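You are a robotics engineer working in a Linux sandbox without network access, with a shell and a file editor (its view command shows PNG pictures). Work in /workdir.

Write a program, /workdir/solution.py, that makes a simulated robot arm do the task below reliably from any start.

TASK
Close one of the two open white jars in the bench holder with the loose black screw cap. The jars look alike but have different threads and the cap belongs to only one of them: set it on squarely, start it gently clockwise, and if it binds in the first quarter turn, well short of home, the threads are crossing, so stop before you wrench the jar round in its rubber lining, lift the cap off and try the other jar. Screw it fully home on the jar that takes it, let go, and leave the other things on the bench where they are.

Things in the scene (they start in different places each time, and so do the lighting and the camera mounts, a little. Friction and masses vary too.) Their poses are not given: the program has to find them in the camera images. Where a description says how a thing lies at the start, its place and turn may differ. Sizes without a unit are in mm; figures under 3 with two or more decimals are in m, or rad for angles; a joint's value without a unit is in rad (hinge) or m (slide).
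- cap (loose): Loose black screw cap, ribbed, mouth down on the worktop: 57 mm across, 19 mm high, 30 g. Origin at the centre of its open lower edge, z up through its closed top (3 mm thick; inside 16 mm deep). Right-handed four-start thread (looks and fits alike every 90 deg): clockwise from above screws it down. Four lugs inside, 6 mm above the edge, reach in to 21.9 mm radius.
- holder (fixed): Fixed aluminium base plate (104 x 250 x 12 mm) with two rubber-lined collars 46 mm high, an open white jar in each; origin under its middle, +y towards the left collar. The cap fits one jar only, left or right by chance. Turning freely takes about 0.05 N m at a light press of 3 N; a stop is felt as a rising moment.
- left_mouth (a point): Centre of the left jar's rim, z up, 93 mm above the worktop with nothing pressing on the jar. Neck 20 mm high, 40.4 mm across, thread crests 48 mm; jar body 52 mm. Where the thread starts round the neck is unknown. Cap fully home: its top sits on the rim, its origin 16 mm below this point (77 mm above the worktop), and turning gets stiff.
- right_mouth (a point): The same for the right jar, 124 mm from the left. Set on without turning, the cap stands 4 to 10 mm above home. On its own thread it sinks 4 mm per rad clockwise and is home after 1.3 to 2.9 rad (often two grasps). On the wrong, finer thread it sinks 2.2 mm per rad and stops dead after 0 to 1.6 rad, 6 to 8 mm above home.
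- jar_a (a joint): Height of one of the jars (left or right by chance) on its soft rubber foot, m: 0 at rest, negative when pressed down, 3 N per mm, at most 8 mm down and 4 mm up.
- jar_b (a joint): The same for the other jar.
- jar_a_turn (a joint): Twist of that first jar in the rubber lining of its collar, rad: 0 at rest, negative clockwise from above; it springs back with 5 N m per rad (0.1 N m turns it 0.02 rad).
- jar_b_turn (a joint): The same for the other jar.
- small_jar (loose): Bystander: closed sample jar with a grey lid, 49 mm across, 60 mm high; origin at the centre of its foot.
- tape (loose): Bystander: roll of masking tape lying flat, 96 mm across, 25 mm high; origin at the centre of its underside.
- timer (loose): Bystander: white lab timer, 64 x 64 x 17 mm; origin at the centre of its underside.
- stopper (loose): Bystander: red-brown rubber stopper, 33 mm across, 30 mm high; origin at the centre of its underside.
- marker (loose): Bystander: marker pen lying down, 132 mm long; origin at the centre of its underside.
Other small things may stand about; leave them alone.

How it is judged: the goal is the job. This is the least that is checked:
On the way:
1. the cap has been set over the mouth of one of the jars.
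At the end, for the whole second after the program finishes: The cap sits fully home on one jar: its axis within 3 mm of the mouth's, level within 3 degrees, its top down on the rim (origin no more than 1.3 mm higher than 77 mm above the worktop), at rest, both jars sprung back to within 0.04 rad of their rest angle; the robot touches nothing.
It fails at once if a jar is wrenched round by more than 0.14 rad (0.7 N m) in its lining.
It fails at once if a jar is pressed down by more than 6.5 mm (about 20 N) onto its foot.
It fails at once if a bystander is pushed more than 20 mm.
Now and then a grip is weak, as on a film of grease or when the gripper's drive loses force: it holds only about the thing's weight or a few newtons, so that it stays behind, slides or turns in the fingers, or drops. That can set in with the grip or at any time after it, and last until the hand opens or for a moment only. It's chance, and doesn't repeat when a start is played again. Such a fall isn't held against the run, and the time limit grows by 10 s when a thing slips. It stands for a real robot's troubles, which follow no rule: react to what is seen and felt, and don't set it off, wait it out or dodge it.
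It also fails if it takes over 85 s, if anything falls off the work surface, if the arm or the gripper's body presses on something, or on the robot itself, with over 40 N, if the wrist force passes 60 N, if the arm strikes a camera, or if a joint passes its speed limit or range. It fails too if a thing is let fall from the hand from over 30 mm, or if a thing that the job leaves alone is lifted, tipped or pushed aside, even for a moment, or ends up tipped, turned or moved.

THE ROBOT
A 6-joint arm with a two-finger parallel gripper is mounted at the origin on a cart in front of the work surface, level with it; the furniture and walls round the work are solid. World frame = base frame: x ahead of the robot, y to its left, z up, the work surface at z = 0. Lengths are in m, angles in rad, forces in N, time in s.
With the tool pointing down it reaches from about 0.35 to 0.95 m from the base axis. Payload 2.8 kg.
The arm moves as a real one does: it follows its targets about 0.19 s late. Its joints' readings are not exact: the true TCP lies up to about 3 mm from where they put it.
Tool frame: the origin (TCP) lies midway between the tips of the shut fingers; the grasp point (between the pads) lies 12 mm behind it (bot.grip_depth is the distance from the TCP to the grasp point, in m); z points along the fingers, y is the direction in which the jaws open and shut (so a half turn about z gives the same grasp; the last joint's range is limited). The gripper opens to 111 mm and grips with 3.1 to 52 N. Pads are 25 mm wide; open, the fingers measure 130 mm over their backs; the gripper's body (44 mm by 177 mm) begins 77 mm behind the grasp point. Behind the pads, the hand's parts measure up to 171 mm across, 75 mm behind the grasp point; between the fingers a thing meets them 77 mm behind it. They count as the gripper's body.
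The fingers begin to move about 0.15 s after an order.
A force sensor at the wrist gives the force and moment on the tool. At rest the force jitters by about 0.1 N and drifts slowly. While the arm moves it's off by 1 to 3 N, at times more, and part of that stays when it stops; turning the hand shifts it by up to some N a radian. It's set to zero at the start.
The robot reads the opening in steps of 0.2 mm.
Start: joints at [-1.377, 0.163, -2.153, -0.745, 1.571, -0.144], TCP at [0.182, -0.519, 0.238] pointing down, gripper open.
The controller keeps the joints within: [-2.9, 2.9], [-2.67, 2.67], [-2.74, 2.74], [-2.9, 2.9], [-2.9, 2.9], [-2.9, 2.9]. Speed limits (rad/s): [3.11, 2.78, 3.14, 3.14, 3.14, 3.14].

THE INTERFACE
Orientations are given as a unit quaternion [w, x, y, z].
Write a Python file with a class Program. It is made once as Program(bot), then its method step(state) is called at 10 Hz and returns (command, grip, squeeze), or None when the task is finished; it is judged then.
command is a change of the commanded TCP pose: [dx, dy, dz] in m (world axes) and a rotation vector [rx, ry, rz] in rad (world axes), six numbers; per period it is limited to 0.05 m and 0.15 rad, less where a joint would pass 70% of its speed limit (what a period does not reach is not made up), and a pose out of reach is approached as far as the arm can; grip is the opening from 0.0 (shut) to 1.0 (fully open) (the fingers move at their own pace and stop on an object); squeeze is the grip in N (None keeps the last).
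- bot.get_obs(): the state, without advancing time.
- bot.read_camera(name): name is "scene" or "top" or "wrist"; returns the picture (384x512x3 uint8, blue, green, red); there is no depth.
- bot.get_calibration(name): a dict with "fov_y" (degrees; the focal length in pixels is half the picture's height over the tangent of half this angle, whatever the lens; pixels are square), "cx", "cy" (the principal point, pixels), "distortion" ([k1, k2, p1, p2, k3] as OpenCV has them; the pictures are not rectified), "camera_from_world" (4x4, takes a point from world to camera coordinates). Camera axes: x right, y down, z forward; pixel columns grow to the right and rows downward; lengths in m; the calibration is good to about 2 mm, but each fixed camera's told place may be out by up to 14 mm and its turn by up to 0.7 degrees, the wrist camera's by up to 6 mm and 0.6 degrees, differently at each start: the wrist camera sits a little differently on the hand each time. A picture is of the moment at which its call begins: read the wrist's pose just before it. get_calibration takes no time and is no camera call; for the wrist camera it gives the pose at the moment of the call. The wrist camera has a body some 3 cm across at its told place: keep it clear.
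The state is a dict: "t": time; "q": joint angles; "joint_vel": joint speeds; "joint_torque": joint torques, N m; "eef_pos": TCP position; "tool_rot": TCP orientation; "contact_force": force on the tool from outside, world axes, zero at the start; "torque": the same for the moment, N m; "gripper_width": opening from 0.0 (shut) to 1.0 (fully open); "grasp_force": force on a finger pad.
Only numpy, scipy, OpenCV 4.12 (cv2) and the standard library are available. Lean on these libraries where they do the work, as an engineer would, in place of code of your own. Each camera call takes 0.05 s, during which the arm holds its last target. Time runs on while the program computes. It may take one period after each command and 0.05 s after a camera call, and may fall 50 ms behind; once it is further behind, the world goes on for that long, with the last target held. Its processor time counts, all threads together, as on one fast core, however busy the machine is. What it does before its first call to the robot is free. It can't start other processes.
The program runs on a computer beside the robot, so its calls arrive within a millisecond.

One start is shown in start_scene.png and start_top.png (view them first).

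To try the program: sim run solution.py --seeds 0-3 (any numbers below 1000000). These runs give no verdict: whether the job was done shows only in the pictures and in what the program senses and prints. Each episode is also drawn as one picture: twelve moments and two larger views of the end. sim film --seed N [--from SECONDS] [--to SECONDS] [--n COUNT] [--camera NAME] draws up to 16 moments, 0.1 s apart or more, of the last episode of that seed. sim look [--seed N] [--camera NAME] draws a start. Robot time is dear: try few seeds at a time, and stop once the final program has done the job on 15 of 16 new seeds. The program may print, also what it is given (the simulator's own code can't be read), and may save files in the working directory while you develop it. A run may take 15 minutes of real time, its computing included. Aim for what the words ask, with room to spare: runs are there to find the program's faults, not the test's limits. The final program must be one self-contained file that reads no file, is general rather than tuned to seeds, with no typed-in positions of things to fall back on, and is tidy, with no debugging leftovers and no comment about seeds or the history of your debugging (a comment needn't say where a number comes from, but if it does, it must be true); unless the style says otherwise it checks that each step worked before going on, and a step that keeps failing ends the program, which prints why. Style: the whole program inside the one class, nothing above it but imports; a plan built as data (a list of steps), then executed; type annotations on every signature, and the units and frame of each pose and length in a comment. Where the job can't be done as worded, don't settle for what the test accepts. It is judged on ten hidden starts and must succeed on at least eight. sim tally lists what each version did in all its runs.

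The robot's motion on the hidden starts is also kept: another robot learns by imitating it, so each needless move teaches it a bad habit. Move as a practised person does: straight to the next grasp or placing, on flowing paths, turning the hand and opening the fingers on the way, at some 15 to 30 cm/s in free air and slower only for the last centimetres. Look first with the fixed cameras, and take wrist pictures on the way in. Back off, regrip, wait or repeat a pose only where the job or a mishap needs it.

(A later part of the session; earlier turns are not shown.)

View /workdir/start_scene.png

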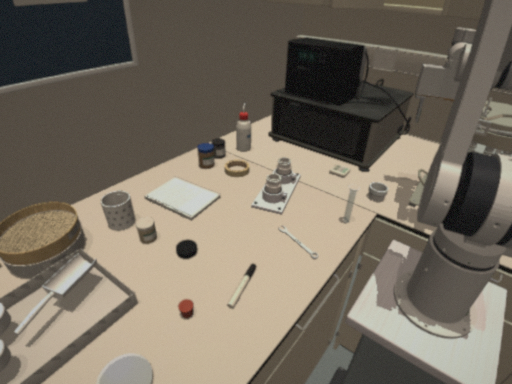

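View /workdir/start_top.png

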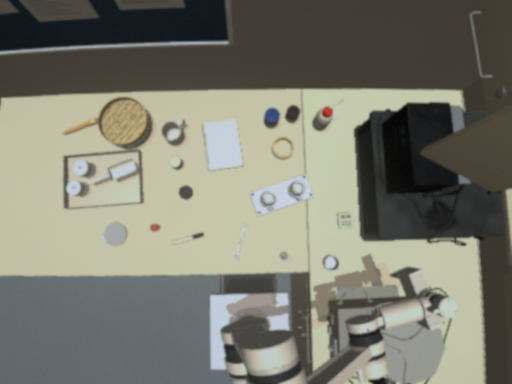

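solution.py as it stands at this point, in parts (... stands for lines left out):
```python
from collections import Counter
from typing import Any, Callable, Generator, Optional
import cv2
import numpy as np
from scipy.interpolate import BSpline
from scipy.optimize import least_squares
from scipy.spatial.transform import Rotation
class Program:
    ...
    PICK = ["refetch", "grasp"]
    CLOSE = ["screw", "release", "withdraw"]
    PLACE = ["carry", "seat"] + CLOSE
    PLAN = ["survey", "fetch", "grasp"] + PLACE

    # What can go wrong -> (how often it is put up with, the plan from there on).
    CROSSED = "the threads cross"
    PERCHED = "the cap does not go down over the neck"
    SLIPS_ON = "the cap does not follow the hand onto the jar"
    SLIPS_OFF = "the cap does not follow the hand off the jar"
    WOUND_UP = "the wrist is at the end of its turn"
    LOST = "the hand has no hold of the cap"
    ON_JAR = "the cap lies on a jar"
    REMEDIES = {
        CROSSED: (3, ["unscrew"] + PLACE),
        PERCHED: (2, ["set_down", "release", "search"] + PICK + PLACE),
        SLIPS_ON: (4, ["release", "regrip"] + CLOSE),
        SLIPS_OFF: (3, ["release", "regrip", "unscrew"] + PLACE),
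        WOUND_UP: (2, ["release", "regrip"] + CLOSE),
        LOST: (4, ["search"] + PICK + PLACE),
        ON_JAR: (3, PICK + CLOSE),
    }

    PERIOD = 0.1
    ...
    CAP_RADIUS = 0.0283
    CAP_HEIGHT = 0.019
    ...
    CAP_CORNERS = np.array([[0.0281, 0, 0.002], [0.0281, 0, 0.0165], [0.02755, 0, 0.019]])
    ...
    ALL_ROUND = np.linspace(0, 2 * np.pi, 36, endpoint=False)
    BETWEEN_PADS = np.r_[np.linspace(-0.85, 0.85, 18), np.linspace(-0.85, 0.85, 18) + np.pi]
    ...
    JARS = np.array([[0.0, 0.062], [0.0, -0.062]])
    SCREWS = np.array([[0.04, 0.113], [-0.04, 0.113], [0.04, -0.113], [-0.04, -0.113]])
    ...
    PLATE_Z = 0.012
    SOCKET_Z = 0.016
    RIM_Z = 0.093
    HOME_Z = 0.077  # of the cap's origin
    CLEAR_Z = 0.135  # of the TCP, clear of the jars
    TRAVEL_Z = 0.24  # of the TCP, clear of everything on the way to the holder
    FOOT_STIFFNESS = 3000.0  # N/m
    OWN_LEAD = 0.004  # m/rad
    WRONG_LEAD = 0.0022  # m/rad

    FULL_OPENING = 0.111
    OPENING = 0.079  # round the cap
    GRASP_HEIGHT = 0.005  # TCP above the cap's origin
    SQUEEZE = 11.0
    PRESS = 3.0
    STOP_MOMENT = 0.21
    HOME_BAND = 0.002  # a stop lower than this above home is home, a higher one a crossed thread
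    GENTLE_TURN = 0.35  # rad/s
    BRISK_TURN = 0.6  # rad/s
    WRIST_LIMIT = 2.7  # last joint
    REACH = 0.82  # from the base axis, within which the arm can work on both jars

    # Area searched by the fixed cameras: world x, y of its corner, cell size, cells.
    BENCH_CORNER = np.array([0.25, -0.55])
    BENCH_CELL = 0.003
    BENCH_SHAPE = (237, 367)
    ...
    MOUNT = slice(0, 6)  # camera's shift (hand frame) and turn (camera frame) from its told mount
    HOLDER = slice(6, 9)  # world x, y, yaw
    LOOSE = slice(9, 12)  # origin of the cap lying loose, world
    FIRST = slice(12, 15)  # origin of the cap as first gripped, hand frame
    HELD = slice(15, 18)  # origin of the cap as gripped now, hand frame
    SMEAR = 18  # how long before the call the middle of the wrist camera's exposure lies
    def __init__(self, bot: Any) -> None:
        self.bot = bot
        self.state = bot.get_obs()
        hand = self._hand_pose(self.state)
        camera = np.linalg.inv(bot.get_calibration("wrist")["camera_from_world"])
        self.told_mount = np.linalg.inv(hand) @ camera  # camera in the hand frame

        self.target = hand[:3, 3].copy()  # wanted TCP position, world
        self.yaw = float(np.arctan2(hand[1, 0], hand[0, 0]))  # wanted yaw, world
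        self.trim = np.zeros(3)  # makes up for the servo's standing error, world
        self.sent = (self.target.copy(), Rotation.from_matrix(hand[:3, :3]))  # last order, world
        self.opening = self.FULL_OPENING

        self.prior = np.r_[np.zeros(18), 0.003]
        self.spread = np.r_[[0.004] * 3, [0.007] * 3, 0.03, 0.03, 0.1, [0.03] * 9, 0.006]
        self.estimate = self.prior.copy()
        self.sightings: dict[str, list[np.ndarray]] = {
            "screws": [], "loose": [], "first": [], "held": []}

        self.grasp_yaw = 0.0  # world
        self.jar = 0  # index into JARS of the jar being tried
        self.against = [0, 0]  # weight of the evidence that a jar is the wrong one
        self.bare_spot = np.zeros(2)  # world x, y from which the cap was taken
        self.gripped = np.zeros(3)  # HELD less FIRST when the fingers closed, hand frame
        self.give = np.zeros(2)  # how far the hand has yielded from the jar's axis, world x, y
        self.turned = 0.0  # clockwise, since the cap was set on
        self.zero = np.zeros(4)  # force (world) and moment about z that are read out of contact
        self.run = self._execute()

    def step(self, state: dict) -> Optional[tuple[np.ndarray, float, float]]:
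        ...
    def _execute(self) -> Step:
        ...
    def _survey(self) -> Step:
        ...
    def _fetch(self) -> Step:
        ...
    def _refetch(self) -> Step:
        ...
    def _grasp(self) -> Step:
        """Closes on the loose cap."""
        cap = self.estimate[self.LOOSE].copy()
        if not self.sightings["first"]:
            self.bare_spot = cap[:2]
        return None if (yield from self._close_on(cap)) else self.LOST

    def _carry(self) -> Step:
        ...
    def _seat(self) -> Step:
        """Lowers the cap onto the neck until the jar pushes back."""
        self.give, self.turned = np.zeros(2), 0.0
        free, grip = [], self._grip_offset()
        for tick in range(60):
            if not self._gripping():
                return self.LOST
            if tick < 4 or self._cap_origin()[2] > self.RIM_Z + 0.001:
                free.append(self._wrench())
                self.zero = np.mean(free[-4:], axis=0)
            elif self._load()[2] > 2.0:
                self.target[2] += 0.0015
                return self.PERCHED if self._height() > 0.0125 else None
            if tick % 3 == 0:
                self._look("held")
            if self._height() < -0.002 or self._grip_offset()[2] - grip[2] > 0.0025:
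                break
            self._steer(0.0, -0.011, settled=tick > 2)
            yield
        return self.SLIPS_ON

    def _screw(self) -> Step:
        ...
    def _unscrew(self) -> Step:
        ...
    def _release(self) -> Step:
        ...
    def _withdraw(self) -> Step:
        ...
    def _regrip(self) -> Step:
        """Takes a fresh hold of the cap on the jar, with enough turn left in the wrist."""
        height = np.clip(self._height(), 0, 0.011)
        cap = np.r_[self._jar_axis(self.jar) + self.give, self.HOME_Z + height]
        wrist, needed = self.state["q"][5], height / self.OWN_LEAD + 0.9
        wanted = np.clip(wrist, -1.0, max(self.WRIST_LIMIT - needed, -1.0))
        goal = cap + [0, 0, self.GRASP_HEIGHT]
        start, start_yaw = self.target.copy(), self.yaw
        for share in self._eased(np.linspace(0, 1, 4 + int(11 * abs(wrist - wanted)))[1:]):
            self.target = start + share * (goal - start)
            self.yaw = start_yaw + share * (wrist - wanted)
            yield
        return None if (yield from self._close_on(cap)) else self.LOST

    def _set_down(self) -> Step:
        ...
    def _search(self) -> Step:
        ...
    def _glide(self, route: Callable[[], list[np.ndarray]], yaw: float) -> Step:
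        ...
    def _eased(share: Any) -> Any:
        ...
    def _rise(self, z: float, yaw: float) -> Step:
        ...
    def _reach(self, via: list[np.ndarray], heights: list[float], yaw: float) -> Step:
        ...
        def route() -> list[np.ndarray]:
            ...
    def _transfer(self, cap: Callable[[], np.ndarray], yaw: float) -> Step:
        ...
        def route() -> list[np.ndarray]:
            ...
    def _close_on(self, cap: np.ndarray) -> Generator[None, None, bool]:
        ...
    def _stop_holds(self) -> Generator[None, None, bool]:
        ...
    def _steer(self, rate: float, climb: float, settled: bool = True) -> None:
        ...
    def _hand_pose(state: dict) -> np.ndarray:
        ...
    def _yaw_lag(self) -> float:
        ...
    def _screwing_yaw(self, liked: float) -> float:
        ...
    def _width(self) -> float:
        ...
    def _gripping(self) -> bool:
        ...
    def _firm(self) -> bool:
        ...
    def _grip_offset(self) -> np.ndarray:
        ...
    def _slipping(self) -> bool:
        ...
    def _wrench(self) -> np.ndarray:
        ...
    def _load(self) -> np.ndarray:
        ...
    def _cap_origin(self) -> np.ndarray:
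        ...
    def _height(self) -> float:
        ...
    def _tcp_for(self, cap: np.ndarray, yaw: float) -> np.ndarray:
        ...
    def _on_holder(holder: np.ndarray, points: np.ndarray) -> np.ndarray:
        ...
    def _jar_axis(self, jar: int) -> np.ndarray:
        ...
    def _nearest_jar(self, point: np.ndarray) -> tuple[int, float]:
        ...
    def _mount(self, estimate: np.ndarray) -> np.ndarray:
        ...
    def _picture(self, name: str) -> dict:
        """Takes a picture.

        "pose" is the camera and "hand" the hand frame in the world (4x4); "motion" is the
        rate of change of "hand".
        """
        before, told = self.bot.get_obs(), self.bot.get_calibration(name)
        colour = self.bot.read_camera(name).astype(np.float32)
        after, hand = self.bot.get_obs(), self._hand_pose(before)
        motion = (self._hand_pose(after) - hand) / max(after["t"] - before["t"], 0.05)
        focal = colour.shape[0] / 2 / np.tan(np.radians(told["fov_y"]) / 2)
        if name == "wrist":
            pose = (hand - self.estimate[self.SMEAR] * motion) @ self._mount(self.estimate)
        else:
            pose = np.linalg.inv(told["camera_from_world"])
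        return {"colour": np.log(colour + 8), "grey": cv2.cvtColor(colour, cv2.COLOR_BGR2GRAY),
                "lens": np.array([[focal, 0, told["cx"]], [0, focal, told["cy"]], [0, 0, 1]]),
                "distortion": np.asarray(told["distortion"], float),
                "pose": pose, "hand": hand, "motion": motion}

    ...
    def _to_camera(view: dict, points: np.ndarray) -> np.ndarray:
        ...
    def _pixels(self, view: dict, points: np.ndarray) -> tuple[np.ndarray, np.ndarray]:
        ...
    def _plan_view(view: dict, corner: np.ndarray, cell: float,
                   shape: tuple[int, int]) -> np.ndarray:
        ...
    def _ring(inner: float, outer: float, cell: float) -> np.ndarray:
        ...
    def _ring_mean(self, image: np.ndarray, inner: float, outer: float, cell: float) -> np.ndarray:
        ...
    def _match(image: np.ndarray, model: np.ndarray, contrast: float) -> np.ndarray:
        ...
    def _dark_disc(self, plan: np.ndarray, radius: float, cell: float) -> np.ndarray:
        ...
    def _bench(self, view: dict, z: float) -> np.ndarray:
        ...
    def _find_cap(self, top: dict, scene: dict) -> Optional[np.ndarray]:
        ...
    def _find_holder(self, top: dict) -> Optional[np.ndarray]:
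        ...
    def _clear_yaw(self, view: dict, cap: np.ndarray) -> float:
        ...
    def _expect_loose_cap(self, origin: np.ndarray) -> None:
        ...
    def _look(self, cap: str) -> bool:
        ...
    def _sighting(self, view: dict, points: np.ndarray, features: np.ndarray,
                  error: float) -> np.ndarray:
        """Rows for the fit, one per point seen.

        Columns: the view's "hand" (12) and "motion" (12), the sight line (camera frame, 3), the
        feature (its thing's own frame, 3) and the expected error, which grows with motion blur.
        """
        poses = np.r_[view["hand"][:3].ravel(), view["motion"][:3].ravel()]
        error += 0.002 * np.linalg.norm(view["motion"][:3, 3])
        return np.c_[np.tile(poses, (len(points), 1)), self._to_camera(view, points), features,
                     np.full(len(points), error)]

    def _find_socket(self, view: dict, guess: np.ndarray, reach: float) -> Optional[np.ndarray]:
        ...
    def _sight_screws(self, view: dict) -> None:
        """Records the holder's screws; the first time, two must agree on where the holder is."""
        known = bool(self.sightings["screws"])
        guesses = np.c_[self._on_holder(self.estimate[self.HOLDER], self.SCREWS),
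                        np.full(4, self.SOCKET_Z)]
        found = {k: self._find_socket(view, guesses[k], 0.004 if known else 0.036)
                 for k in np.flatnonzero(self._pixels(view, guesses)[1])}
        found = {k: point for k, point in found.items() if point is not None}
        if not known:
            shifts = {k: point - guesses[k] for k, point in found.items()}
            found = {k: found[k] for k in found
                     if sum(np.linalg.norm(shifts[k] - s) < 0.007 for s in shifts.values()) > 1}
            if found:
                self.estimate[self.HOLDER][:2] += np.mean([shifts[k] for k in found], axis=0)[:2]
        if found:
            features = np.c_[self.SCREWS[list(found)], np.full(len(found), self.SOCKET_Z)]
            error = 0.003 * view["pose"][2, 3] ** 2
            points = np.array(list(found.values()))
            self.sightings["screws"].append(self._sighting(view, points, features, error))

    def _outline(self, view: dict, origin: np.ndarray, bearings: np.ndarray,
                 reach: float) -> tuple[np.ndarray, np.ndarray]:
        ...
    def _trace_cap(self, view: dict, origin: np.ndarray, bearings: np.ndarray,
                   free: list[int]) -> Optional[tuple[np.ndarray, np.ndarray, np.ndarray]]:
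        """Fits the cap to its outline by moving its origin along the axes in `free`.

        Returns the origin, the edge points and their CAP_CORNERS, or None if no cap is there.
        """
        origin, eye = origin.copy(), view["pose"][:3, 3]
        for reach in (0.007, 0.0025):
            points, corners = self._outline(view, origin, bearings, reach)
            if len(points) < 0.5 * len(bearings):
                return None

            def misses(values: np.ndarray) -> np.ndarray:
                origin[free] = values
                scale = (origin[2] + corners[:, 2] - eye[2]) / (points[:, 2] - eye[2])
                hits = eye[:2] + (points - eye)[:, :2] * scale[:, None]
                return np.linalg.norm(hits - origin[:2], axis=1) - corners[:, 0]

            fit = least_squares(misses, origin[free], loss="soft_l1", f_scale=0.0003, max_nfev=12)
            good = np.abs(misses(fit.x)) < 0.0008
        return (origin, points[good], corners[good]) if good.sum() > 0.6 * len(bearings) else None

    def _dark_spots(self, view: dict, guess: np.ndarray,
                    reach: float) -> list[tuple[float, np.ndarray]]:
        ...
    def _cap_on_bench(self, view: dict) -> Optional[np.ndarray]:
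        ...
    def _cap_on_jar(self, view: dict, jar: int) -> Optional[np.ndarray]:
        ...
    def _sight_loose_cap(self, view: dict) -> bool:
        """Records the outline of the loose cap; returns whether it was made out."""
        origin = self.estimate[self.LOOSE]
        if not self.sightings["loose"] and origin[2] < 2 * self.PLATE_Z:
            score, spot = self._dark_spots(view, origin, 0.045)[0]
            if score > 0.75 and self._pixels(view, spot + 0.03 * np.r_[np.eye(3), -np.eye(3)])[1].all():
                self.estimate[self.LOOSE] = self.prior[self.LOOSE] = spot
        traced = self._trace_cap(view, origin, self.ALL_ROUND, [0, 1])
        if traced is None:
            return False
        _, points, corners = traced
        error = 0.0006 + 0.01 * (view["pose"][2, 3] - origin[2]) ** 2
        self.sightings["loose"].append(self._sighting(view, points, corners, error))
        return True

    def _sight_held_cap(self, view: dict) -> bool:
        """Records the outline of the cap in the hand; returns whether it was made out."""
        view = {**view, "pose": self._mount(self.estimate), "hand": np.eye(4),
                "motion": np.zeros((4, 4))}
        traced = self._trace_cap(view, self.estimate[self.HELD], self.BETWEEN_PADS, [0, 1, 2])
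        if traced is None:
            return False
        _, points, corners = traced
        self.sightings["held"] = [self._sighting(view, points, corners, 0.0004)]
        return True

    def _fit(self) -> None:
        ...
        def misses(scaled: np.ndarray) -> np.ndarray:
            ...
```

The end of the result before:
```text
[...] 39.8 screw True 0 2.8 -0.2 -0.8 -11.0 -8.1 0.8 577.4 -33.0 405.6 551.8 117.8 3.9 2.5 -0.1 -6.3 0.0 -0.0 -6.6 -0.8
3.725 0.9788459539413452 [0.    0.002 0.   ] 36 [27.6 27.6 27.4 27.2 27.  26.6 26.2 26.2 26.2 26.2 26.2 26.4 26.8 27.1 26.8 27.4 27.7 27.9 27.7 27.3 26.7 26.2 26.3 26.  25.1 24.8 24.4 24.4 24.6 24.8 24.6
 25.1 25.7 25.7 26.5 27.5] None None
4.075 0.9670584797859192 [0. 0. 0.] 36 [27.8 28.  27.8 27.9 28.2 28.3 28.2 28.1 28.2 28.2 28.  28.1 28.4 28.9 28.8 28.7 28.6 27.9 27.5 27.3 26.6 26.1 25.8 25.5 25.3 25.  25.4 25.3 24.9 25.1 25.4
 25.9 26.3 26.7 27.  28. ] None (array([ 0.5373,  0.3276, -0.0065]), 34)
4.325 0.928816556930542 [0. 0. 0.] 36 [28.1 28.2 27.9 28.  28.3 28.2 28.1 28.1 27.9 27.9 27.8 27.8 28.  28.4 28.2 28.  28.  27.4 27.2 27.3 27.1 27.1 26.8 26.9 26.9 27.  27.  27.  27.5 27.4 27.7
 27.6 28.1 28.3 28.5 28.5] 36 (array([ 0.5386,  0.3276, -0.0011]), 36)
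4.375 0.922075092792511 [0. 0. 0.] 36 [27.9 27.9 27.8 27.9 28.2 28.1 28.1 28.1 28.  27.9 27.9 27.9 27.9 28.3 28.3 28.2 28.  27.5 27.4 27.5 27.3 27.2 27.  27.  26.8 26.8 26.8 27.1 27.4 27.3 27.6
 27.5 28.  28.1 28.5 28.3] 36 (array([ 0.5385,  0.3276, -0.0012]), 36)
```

```bash
cd /workdir; python3 - <<'E'
s=open('solution.py').read()
def rep(a,b):
    global s
    assert s.count(a)==1,a
    s=s.replace(a,b)
rep('''    SLIPS_ON = ''','''    ASKEW = "the cap may be held askew"\n    SLIPS_ON = ''')
rep('''        SLIPS_ON: (''','''        ASKEW: (3, ["release", "regrip"] + CLOSE),\n        SLIPS_ON: (''')
rep('HOME_BAND = 0.002 ','HOME_BAND = 0.0018')
rep('HOME_BAND = 0.0018 #','HOME_BAND = 0.0018  #')
rep('''        self.bare_spot = np.zeros''','''        self.askew = False  # whether the cap was picked up leaning on the holder
        self.bare_spot = np.zeros''')
rep('''            self.bare_spot = cap[:2]
''','''            self.bare_spot = cap[:2]
        self.askew = 0.002 < cap[2] < 2 * self.PLATE_Z
''')
rep('''                return self.PERCHED if self._height() > 0.0125 else None
''','''                if self._height() > 0.013:
                    return self.PERCHED
                return self.ASKEW if self.askew or self.against[self.jar] else None
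''')
rep('''        height = np.clip(self._height(), 0, 0.011)
''','''        self.askew = False
        height = np.clip(self._height(), 0, 0.011)
''')
rep('''        origin, eye = origin.copy(), view["pose"][:3, 3]
''','''        origin, eye = origin.copy(), view["pose"][:3, 3]
        tolerance = 0.0008 + 0.008 * view["speed"]  # motion blur eats into the outline
''')
rep('np.abs(misses(fit.x)) < 0.0008','np.abs(misses(fit.x)) < tolerance')
rep('''"hand": hand, "motion": motion}''','''"hand": hand, "motion": motion,
                "speed": float(np.linalg.norm(motion[:3, 3]))}''')
rep('''"motion": np.zeros((4, 4))}''','''"motion": np.zeros((4, 4)), "speed": 0.0}''')
rep('''        error += 0.002 * np.linalg.norm(view["motion"][:3, 3])\n''','')
rep("and the expected error, which grows with motion blur.","and the expected error.")
rep('''rate of change of "hand".''','''rate of change of "hand" and "speed" that of its position, m/s.''')
rep('''error = 0.003 * view["pose"][2, 3] ** 2''','''error = 0.003 * view["pose"][2, 3] ** 2 + 0.002 * view["speed"]''')
rep('''- origin[2]) ** 2\n''','''- origin[2]) ** 2 + 0.012 * view["speed"]\n''')
open('solution.py','w').write(s)
E
python3 mk.py inj.py; cp dev.py dev_drop.py; python3 mk.py; sim run dev.py --seeds 112-112 | grep -v drawn; sim run dev_drop.py --seeds 22-22 | grep -v drawn;  awk 'length>100{print FILENAME": "FNR": "length}' solution.py; sed -n 1,520p solution.py
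```

```text
seed 112: ran (18.92 s, 0.12 s of it while the program computed)
  peaks (forces smoothed over 0.04 s; joint_speed as a share of its limit): {'wrist_N': 8.78, 'joint_speed': 0.24}
  printed:
    The cap is home on the left jar.
    r_9983593599.pkl survey 0.0; fetch 5.0; grasp 5.4; carry 8.0; seat 9.6 h=9.6 turned=0.00; screw 16.3 h=-1.3 turned=2.68; release 16.6; withdraw 17.5
    M 0.35 Fz -0.4..6.7 side 7.4 yaw 1.16 missed [] fetch [(0, 2), (0, 3), (0, 4), (0, 3), (0, 2), (1, 2), (1, 0), (1, 0), (1, 0)]
1 run
seed 22: ran (22.76 s, 0.06 s of it while the program computed)
  peaks (forces smoothed over 0.04 s; joint_speed as a share of its limit): {'wrist_N': 8.28, 'joint_speed': 0.39}
  printed:
    At 6.4 s, step 'carry': the hand has no hold of the cap.
    The cap is home on the left jar.
    r_27422604.pkl survey 0.0; fetch 4.7; grasp 5.1; carry 6.4; release 6.8; search 6.8; refetch 9.3; grasp 9.7; carry 11.7; seat 13.6 h=7.4 turned=0.00; screw 20.2 h=-1.3 turned=2.45; release 20.5; withdraw 21.4
    M 0.37 Fz -0.8..6.7 side 7.1 yaw 2.23 missed [] fetch [(0, 0), (0, 3), (0, 4), (1, 3), (1, 2), (1, 1), (1, 0), (1, 0)]
1 run
solution.py: 183: 101
solution.py: 322: 101
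solution.py: 663: 101
solution.py: 693: 101
solution.py: 842: 102
solution.py: 862: 104
from collections import Counter
from typing import Any, Callable, Generator, Optional

import cv2
import numpy as np
from scipy.interpolate import BSpline
from scipy.optimize import least_squares
from scipy.spatial.transform import Rotation


class Program:
    """Screws the loose black cap onto whichever of the two jars takes it.

    Lengths are in m, angles in rad, forces in N, moments in N m, times in s.
    World frame: the robot's base, z up from the worktop.
    Hand frame: origin at the TCP, z up (away from the fingertips), y along the jaws' travel.
    The hand always points down, so its pose is a world position and a yaw about world z.
    """

    # A step yields once per control period and returns None, or the name of what went wrong.
    Step = Generator[None, None, Optional[str]]

    PICK = ["refetch", "grasp"]
    CLOSE = ["screw", "release", "withdraw"]
    PLACE = ["carry", "seat"] + CLOSE
    PLAN = ["survey", "fetch", "grasp"] + PLACE

    # What can go wrong -> (how often it is put up with, the plan from there on).
    CROSSED = "the threads cross"
    PERCHED = "the cap does not go down over the neck"
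    ASKEW = "the cap may be held askew"
    SLIPS_ON = "the cap does not follow the hand onto the jar"
    SLIPS_OFF = "the cap does not follow the hand off the jar"
    WOUND_UP = "the wrist is at the end of its turn"
    LOST = "the hand has no hold of the cap"
    ON_JAR = "the cap lies on a jar"
    REMEDIES = {
        CROSSED: (3, ["unscrew"] + PLACE),
        PERCHED: (2, ["set_down", "release", "search"] + PICK + PLACE),
        ASKEW: (3, ["release", "regrip"] + CLOSE),
        SLIPS_ON: (4, ["release", "regrip"] + CLOSE),
        SLIPS_OFF: (3, ["release", "regrip", "unscrew"] + PLACE),
        WOUND_UP: (2, ["release", "regrip"] + CLOSE),
        LOST: (4, ["search"] + PICK + PLACE),
        ON_JAR: (3, PICK + CLOSE),
    }

    PERIOD = 0.1

    # Cap, in its own frame (origin at the centre of its lower edge).
    CAP_RADIUS = 0.0283
    CAP_HEIGHT = 0.019
    # The corners of its profile that can form its outline: both ends of a rib, and the top edge.
    CAP_CORNERS = np.array([[0.0281, 0, 0.002], [0.0281, 0, 0.0165], [0.02755, 0, 0.019]])
    # Bearings round the cap at which its outline is traced, lying loose and in the hand.
    ALL_ROUND = np.linspace(0, 2 * np.pi, 36, endpoint=False)
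    BETWEEN_PADS = np.r_[np.linspace(-0.85, 0.85, 18), np.linspace(-0.85, 0.85, 18) + np.pi]
    # Holder frame (origin under the plate's middle): the jars' axes and the screws' sockets.
    JARS = np.array([[0.0, 0.062], [0.0, -0.062]])
    SCREWS = np.array([[0.04, 0.113], [-0.04, 0.113], [0.04, -0.113], [-0.04, -0.113]])
    # World heights.
    PLATE_Z = 0.012
    SOCKET_Z = 0.016
    RIM_Z = 0.093
    HOME_Z = 0.077  # of the cap's origin
    CLEAR_Z = 0.135  # of the TCP, clear of the jars
    TRAVEL_Z = 0.24  # of the TCP, clear of everything on the way to the holder

    FOOT_STIFFNESS = 3000.0  # N/m
    OWN_LEAD = 0.004  # m/rad
    WRONG_LEAD = 0.0022  # m/rad

    FULL_OPENING = 0.111
    OPENING = 0.079  # round the cap
    GRASP_HEIGHT = 0.005  # TCP above the cap's origin
    SQUEEZE = 11.0
    PRESS = 3.0
    STOP_MOMENT = 0.21
    HOME_BAND = 0.0018  # a stop lower than this above home is home, a higher one a crossed thread
    GENTLE_TURN = 0.35  # rad/s
    BRISK_TURN = 0.6  # rad/s
    WRIST_LIMIT = 2.7  # last joint
    REACH = 0.82  # from the base axis, within which the arm can work on both jars

    # Area searched by the fixed cameras: world x, y of its corner, cell size, cells.
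    BENCH_CORNER = np.array([0.25, -0.55])
    BENCH_CELL = 0.003
    BENCH_SHAPE = (237, 367)

    # Parts of the scene estimate, which is fitted to the wrist pictures.
    MOUNT = slice(0, 6)  # camera's shift (hand frame) and turn (camera frame) from its told mount
    HOLDER = slice(6, 9)  # world x, y, yaw
    LOOSE = slice(9, 12)  # origin of the cap lying loose, world
    FIRST = slice(12, 15)  # origin of the cap as first gripped, hand frame
    HELD = slice(15, 18)  # origin of the cap as gripped now, hand frame
    SMEAR = 18  # how long before the call the middle of the wrist camera's exposure lies

    def __init__(self, bot: Any) -> None:
        self.bot = bot
        self.state = bot.get_obs()
        hand = self._hand_pose(self.state)
        camera = np.linalg.inv(bot.get_calibration("wrist")["camera_from_world"])
        self.told_mount = np.linalg.inv(hand) @ camera  # camera in the hand frame

        self.target = hand[:3, 3].copy()  # wanted TCP position, world
        self.yaw = float(np.arctan2(hand[1, 0], hand[0, 0]))  # wanted yaw, world
        self.trim = np.zeros(3)  # makes up for the servo's standing error, world
        self.sent = (self.target.copy(), Rotation.from_matrix(hand[:3, :3]))  # last order, world
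        self.opening = self.FULL_OPENING

        self.prior = np.r_[np.zeros(18), 0.003]
        self.spread = np.r_[[0.004] * 3, [0.007] * 3, 0.03, 0.03, 0.1, [0.03] * 9, 0.006]
        self.estimate = self.prior.copy()
        self.sightings: dict[str, list[np.ndarray]] = {
            "screws": [], "loose": [], "first": [], "held": []}

        self.grasp_yaw = 0.0  # world
        self.jar = 0  # index into JARS of the jar being tried
        self.against = [0, 0]  # weight of the evidence that a jar is the wrong one
        self.askew = False  # whether the cap was picked up leaning on the holder
        self.bare_spot = np.zeros(2)  # world x, y from which the cap was taken
        self.gripped = np.zeros(3)  # HELD less FIRST when the fingers closed, hand frame
        self.give = np.zeros(2)  # how far the hand has yielded from the jar's axis, world x, y
        self.turned = 0.0  # clockwise, since the cap was set on
        self.zero = np.zeros(4)  # force (world) and moment about z that are read out of contact
        self.run = self._execute()

    def step(self, state: dict) -> Optional[tuple[np.ndarray, float, float]]:
        self.state = state
        try:
            next(self.run)
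        except StopIteration:
            return None
        position, turn = self.target + self.trim, Rotation.from_euler("z", self.yaw)
        command = np.r_[position - self.sent[0], (turn * self.sent[1].inv()).as_rotvec()]
        self.sent = (position, turn)
        return command, self.opening / self.FULL_OPENING, self.SQUEEZE

    def _execute(self) -> Step:
        """Works through the plan; a step that goes wrong swaps the rest for its remedy."""
        plan, troubles = list(self.PLAN), Counter()
        while plan:
            name = plan.pop(0)
            trouble = yield from getattr(self, "_" + name)()
            if trouble is None:
                continue
            troubles[trouble] += 1
            allowed, remedy = self.REMEDIES.get(trouble, (0, []))
            if troubles[trouble] > allowed:
                print(f"Giving up at step '{name}': {trouble}.")
                return trouble
            print(f"At {self.state['t']:.1f} s, step '{name}': {trouble}.")
            plan = list(remedy)
        print("The cap is home on the", ("left", "right")[self.jar], "jar.")
        return None

    # ------------------------------------------------------------------ steps

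    def _survey(self) -> Step:
        """Finds the holder and the cap roughly, with the fixed cameras."""
        yield from ()
        top, scene = self._picture("top"), self._picture("scene")
        holder, cap = self._find_holder(top), self._find_cap(top, scene)
        if holder is None or cap is None:
            return "the fixed cameras do not show the " + ("holder" if holder is None else "cap")
        self.estimate[self.HOLDER] = self.prior[self.HOLDER] = holder
        self._expect_loose_cap(np.r_[cap, 0.0])
        self.grasp_yaw = self._clear_yaw(top, cap)
        self.jar = self._nearest_jar(cap)[0]
        return None

    def _fetch(self) -> Step:
        """Sweeps over the holder and down round the cap, looking at both on the way."""
        over_holder = np.r_[self.estimate[self.HOLDER][:2], self.TRAVEL_Z]
        return (yield from self._reach([over_holder], [self.CLEAR_Z, 0.025], self.grasp_yaw))

    def _refetch(self) -> Step:
        """Goes down round a cap that has been found again, directly if it is under the hand."""
        offset, z = self.target - self.estimate[self.LOOSE], self.target[2]
        if z < self.CLEAR_Z - 0.01 and np.linalg.norm(offset[:2]) < max(0.008, 0.25 * offset[2]):
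            return (yield from self._reach([], [z], self.yaw))
        clear = np.r_[self.target[:2], max(z, self.CLEAR_Z)]
        return (yield from self._reach([clear], [self.CLEAR_Z, self.CLEAR_Z - 0.02], self.grasp_yaw))

    def _grasp(self) -> Step:
        """Closes on the loose cap."""
        cap = self.estimate[self.LOOSE].copy()
        if not self.sightings["first"]:
            self.bare_spot = cap[:2]
        self.askew = 0.002 < cap[2] < 2 * self.PLATE_Z
        return None if (yield from self._close_on(cap)) else self.LOST

    def _carry(self) -> Step:
        """Takes the cap in one arc to just above the jar's rim."""
        if not self.sightings["screws"]:
            return "the wrist camera has not found the holder"
        # A jar that is tried again meets the lugs at another part of its thread.
        yaw = self._screwing_yaw(self.yaw + (0.5 if self.against[self.jar] else 0.0))
        return (yield from self._transfer(
            lambda: np.r_[self._jar_axis(self.jar), self.RIM_Z + 0.005], yaw))

    def _seat(self) -> Step:
        """Lowers the cap onto the neck until the jar pushes back."""
        self.give, self.turned = np.zeros(2), 0.0
        free, grip = [], self._grip_offset()
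        for tick in range(60):
            if not self._gripping():
                return self.LOST
            if tick < 4 or self._cap_origin()[2] > self.RIM_Z + 0.001:
                free.append(self._wrench())
                self.zero = np.mean(free[-4:], axis=0)
            elif self._load()[2] > 2.0:
                self.target[2] += 0.0015
                if self._height() > 0.013:
                    return self.PERCHED
                return self.ASKEW if self.askew or self.against[self.jar] else None
            if tick % 3 == 0:
                self._look("held")
            if self._height() < -0.002 or self._grip_offset()[2] - grip[2] > 0.0025:
                break
            self._steer(0.0, -0.011, settled=tick > 2)
            yield
        return self.SLIPS_ON

    def _screw(self) -> Step:
        """Turns clockwise under a light press until a stop is felt, and judges it by its height."""
        rate, trail = 0.0, []
        while True:
            if self._load()[3] > self.STOP_MOMENT:
                rate = 0.0
                if (yield from self._stop_holds()):
                    break
            if not self._gripping():
                return self.LOST
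            if self.state["q"][5] > self.WRIST_LIMIT:
                return self.WOUND_UP
            if len(trail) % 4 == 3:
                self._look("held")
            height, press = self._height(), self._load()[2]
            trail.append((self.turned, height))
            earlier = [h for turned, h in trail if turned < self.turned - 0.9]
            if self._slipping() or (earlier and np.mean(earlier[-3:]) - height < 0.0007):
                return self.SLIPS_ON
            taken = height < self.HOME_BAND + 0.001 or trail[0][1] - height > 0.004
            rate = min(rate + 0.12, self.BRISK_TURN if taken or rate > self.GENTLE_TURN
                       else self.GENTLE_TURN)
            # The hand waits for the thread to take off a surplus of press, because
            # reversing the arm by a millimetre makes its joints stick.
            sink = self.OWN_LEAD * rate * np.clip(2 - press / self.PRESS, 0, 2.5)
            self._steer(-rate, 0.001 * max(press - 3 * self.PRESS, 0) - sink)
            yield
        if not self._look("held"):
            return self.SLIPS_ON
        if self._height() < self.HOME_BAND:
            return None
        # A stop right at the start may be only a lug that has caught on the end of a thread.
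        self.against[self.jar] += 1 if self.turned < 0.3 else 2
        return self.CROSSED

    def _unscrew(self) -> Step:
        """Turns the cap back and lifts it until its lugs are free, then picks the next jar."""
        for tick in range(70):
            if not self._gripping():
                return self.LOST
            if tick % 4 == 3:
                self._look("held")
            if self._slipping() or self.state["q"][5] < -self.WRIST_LIMIT:
                break
            press = self._load()[2]
            if self._cap_origin()[2] > self.RIM_Z - 0.005 and self.turned <= 0 and press > -3.5:
                self.jar = min((1 - self.jar, self.jar), key=self.against.__getitem__)
                return None
            if press < -3.5:
                self.target[2] = min(self.target[2], self.state["eef_pos"][2])
                self.turned = max(self.turned, 0.1)
            if self.turned > 0:
                rate = 1.5 * self.BRISK_TURN
                self._steer(rate, self.WRONG_LEAD * rate + 0.001 * np.clip(press, -2, 6))
            else:
                self._steer(0.0, 0.014)
            yield
        return self.SLIPS_OFF

    def _release(self) -> Step:
        """Opens the fingers."""
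        self.opening = self.OPENING
        for _ in range(15):
            yield
            if self._width() > 2 * self.CAP_RADIUS + 0.008:
                return None
        return "the fingers do not open"

    def _withdraw(self) -> Step:
        """Lifts the hand clear and sees that the cap has stayed on the jar."""
        yield from self._rise(self.CLEAR_Z, self.yaw)
        yield
        return None if self._cap_on_jar(self._picture("wrist"), self.jar) is not None else self.LOST

    def _regrip(self) -> Step:
        """Takes a fresh hold of the cap on the jar, with enough turn left in the wrist."""
        self.askew = False
        height = np.clip(self._height(), 0, 0.011)
        cap = np.r_[self._jar_axis(self.jar) + self.give, self.HOME_Z + height]
        wrist, needed = self.state["q"][5], height / self.OWN_LEAD + 0.9
        wanted = np.clip(wrist, -1.0, max(self.WRIST_LIMIT - needed, -1.0))
        goal = cap + [0, 0, self.GRASP_HEIGHT]
        start, start_yaw = self.target.copy(), self.yaw
        for share in self._eased(np.linspace(0, 1, 4 + int(11 * abs(wrist - wanted)))[1:]):
            self.target = start + share * (goal - start)
            self.yaw = start_yaw + share * (wrist - wanted)
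            yield
        return None if (yield from self._close_on(cap)) else self.LOST

    def _set_down(self) -> Step:
        """Takes the cap back to where it lay, so that it can be gripped squarely."""
        trouble = yield from self._transfer(lambda: np.r_[self.bare_spot, 0.004], self.yaw)
        for _ in range(2):
            yield
        return trouble

    def _search(self) -> Step:
        """Looks for a lost cap with the wrist camera, from where the hand is and then from above."""
        yield from self._release()
        side = -np.sign(self.yaw - np.arctan2(self.target[1], self.target[0]))
        for z, turn in ((self.target[2], 0.0), (self.TRAVEL_Z - 0.04, 0.0), (self.TRAVEL_Z, 1.5)):
            yield from self._rise(z, self.yaw + side * turn)
            view = self._picture("wrist")
            for jar in (self.jar, 1 - self.jar):
                cap = self._cap_on_jar(view, jar)
                if cap is not None:
                    self.jar, self.give = jar, np.zeros(2)
                    self.grasp_yaw = self._screwing_yaw(self.yaw)
                    self._expect_loose_cap(cap)
                    return self.ON_JAR
            cap = self._cap_on_bench(view)
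            if cap is not None:
                self._expect_loose_cap(cap)
                self.grasp_yaw = self._clear_yaw(view, cap[:2])
                return None
        return "the cap is not to be seen lying flat within reach"

    # ----------------------------------------------------------------- motion

    def _glide(self, route: Callable[[], list[np.ndarray]], yaw: float) -> Step:
        """Moves the TCP along a spline, turning the hand to `yaw` on the way.

        `route` gives the spline's control points (world); it is asked again in each
        period, so that the path follows what the pictures taken on the way reveal.
        """
        top_speed, gain, brake = 0.3, 0.7, 0.3  # m/s, m/s^2, m/s^2
        top_turn = 0.9  # rad/s, on average
        points, start_yaw = np.array(route()), self.yaw
        knots = np.r_[0, 0, np.linspace(0, 1, len(points) - 1), 1, 1]
        grid = np.linspace(0, 1, 200)
        place, speed, slack = 0.0, 0.0, brake * self.PERIOD
        while place < 1.0:
            points += np.clip(np.array(route()) - points, -0.005, 0.005)
            path = BSpline(knots, points, 2)
            arc = np.r_[0, np.cumsum(np.linalg.norm(np.diff(path(grid), axis=0), axis=1))]
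            done = np.interp(place, grid, arc)
            turning = max(arc[-1] - 0.05, 0.5 * arc[-1], 1e-6)  # stretch on which the hand turns
            speed = min(top_speed, speed + gain * self.PERIOD,
                        max(0.015, np.sqrt(slack ** 2 + 2 * brake * (arc[-1] - done)) - slack))
            if done < turning:
                speed = min(speed, top_turn * turning / max(abs(yaw - start_yaw), 1e-6))
            done += speed * self.PERIOD
            place = float(np.interp(done, arc, grid))
            self.target = path(place)
            self.trim *= 0.8
            self.yaw = start_yaw + (yaw - start_yaw) * self._eased(min(done / turning, 1.0))
            yield
        return None

    @staticmethod
    def _eased(share: Any) -> Any:
        """Maps 0..1 onto itself, starting and ending at rest."""
        return share ** 2 * (3 - 2 * share)

    def _rise(self, z: float, yaw: float) -> Step:
        """Lifts the TCP straight up to world height z, unless it is about there already."""
        here, goal = self.target.copy(), np.r_[self.target[:2], z]
        if z > here[2] + 0.005:
            yield from self._glide(lambda: [here, (here + goal) / 2, goal], yaw)
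        return None

    def _reach(self, via: list[np.ndarray], heights: list[float], yaw: float) -> Step:
        """Brings the open fingers down round the loose cap.

        The path is drawn towards the points `via`, then to the `heights` over the cap (world).
        """
        here = self.target.copy()
        self.opening = self.OPENING

        def route() -> list[np.ndarray]:
            goal = self.estimate[self.LOOSE] + [0, 0, self.GRASP_HEIGHT]
            return [here, *via, *(np.r_[goal[:2], z] for z in heights), goal]

        for tick, _ in enumerate(self._glide(route, yaw)):
            gaps = [np.linalg.norm(self.estimate[part][:2] - self.state["eef_pos"][:2])
                    for part in (self.HOLDER, self.LOOSE)]
            if tick % 3 == 0 and min(gaps) < 0.2:
                self._look("loose")
            if self.target[2] < 0.04 and not self.sightings["loose"]:
                return self.LOST
            if self.state["contact_force"][2] > 15.0:
                self.target[2] = self.state["eef_pos"][2] + 0.003
                return self.LOST
            yield
        return None

    def _transfer(self, cap: Callable[[], np.ndarray], yaw: float) -> Step:
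        """Carries the cap over the jars' height and straight down to the origin `cap()` (world)."""
        here = self.target.copy()
        beside_jar = self._nearest_jar(here[:2])[1] < 0.12
        lift = [np.r_[here[:2], max(here[2], self.RIM_Z) + 0.005]] if beside_jar else []

        def route() -> list[np.ndarray]:
            goal = self._tcp_for(cap(), yaw)
            return [here, *lift, np.r_[here[:2], self.CLEAR_Z], np.r_[goal[:2], self.CLEAR_Z],
                    goal + [0, 0, 0.006], goal]

        for tick, _ in enumerate(self._glide(route, yaw)):
            if not self._gripping():
                self.target = self.sent[0] - self.trim
                return self.LOST
            if tick % 3 == 2:
                self._look("held")
            yield
        return None

    def _close_on(self, cap: np.ndarray) -> Generator[None, None, bool]:
        """Grips the cap, whose origin is about at `cap` (world), and measures how it is held.

        Returns whether the hand has a firm hold of it.
        """
        self.opening = 0.0
        for _ in range(10):
            self.zero = self.zero if self._gripping() else self._wrench()
            yield
            if self._firm() or self._width() < 0.05:
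                break
        if not (self._gripping() and self._firm()):
            self.opening = self.OPENING
            return False
        held = np.linalg.solve(self._hand_pose(self.state), np.r_[cap, 1.0])[:3] * [1, 0, 1]
        self.estimate[self.HELD] = self.prior[self.HELD] = held
        self.spread[self.HELD] = [0.005, 0.0001, 0.01]
        self.sightings["held"] = []
        if not self._sight_held_cap(self._picture("wrist")):
            self.opening = self.OPENING
            return False
        if not self.sightings["first"]:
            # The cap still stands on the worktop, so its height in the hand is known.
            self.estimate[self.FIRST] = self.prior[self.FIRST] = held
            self.spread[self.FIRST] = [0.005, 0.0001, 0.0001]
            self.sightings["first"] = list(self.sightings["held"])
        self._fit()
        self.gripped = self._grip_offset()
        return True

    def _stop_holds(self) -> Generator[None, None, bool]:
        """Halts the turn; returns whether the moment stays, as it does at a real stop."""
        self._steer((self._yaw_lag() + 0.02) / self.PERIOD, 0.0)
        yield
        yield
        return self._load()[3] > 0.55 * self.STOP_MOMENT

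    def _steer(self, rate: float, climb: float, settled: bool = True) -> None:
        """Moves the cap on the jar's axis for one period, yielding to sideways force.

        `rate` is in rad/s, anticlockwise from above, and `climb` in m/s along world z.
        Once the arm has `settled` on the axis, its standing error is trimmed away as well.
        """
        force = self._load()[:2]
        side = np.linalg.norm(force)
        if side > 2.0:
            self.give = self.give + force / side * min(0.00006 * (side - 2.0), 0.0004)
        if settled:
            self.trim[:2] += np.clip(0.2 * (self.target - self.state["eef_pos"])[:2], -3e-4, 3e-4)
        self.yaw += rate * self.PERIOD
        self.turned -= rate * self.PERIOD
        goal = self._tcp_for(np.r_[self._jar_axis(self.jar) + self.give, 0.0], self.yaw)
        shift = np.clip((goal - self.target)[:2], -0.001, 0.001)
        self.target = self.target + np.r_[shift, climb * self.PERIOD]

    # ------------------------------------------------------ readings, geometry

    @staticmethod
    def _hand_pose(state: dict) -> np.ndarray:
        """The hand frame in the world (4x4)."""
        pose = np.eye(4)
        pose[:3, :3] = Rotation.from_quat(np.roll(state["tool_rot"], -1)).as_matrix() * [1, -1, -1]
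        pose[:3, 3] = state["eef_pos"]
        return pose

    def _yaw_lag(self) -> float:
        """The measured yaw less the wanted one."""
        pose = self._hand_pose(self.state)
        return float(np.angle((pose[0, 0] + 1j * pose[1, 0]) * np.exp(-1j * self.yaw)))

    def _screwing_yaw(self, liked: float) -> float:
        """The yaw (world) nearest to `liked` from which the wrist can screw the cap right home."""
        x, y = self._jar_axis(self.jar)
        return float(np.clip(liked, np.arctan2(y, x) + 0.6, np.arctan2(y, x) + 1.9))

    def _width(self) -> float:
        return self.state["gripper_width"] * self.FULL_OPENING

    def _gripping(self) -> bool:
        return abs(self._width() - 2 * self.CAP_RADIUS) < 0.005

    def _firm(self) -> bool:
        return self.state["grasp_force"] > 0.6 * self.SQUEEZE

    def _grip_offset(self) -> np.ndarray:
        """Where the cap is held, from where it was first held (hand frame)."""
        return self.estimate[self.HELD] - self.estimate[self.FIRST]

    def _slipping(self) -> bool:
        """Whether the fingers have lost their force or the cap has slid in them."""
```

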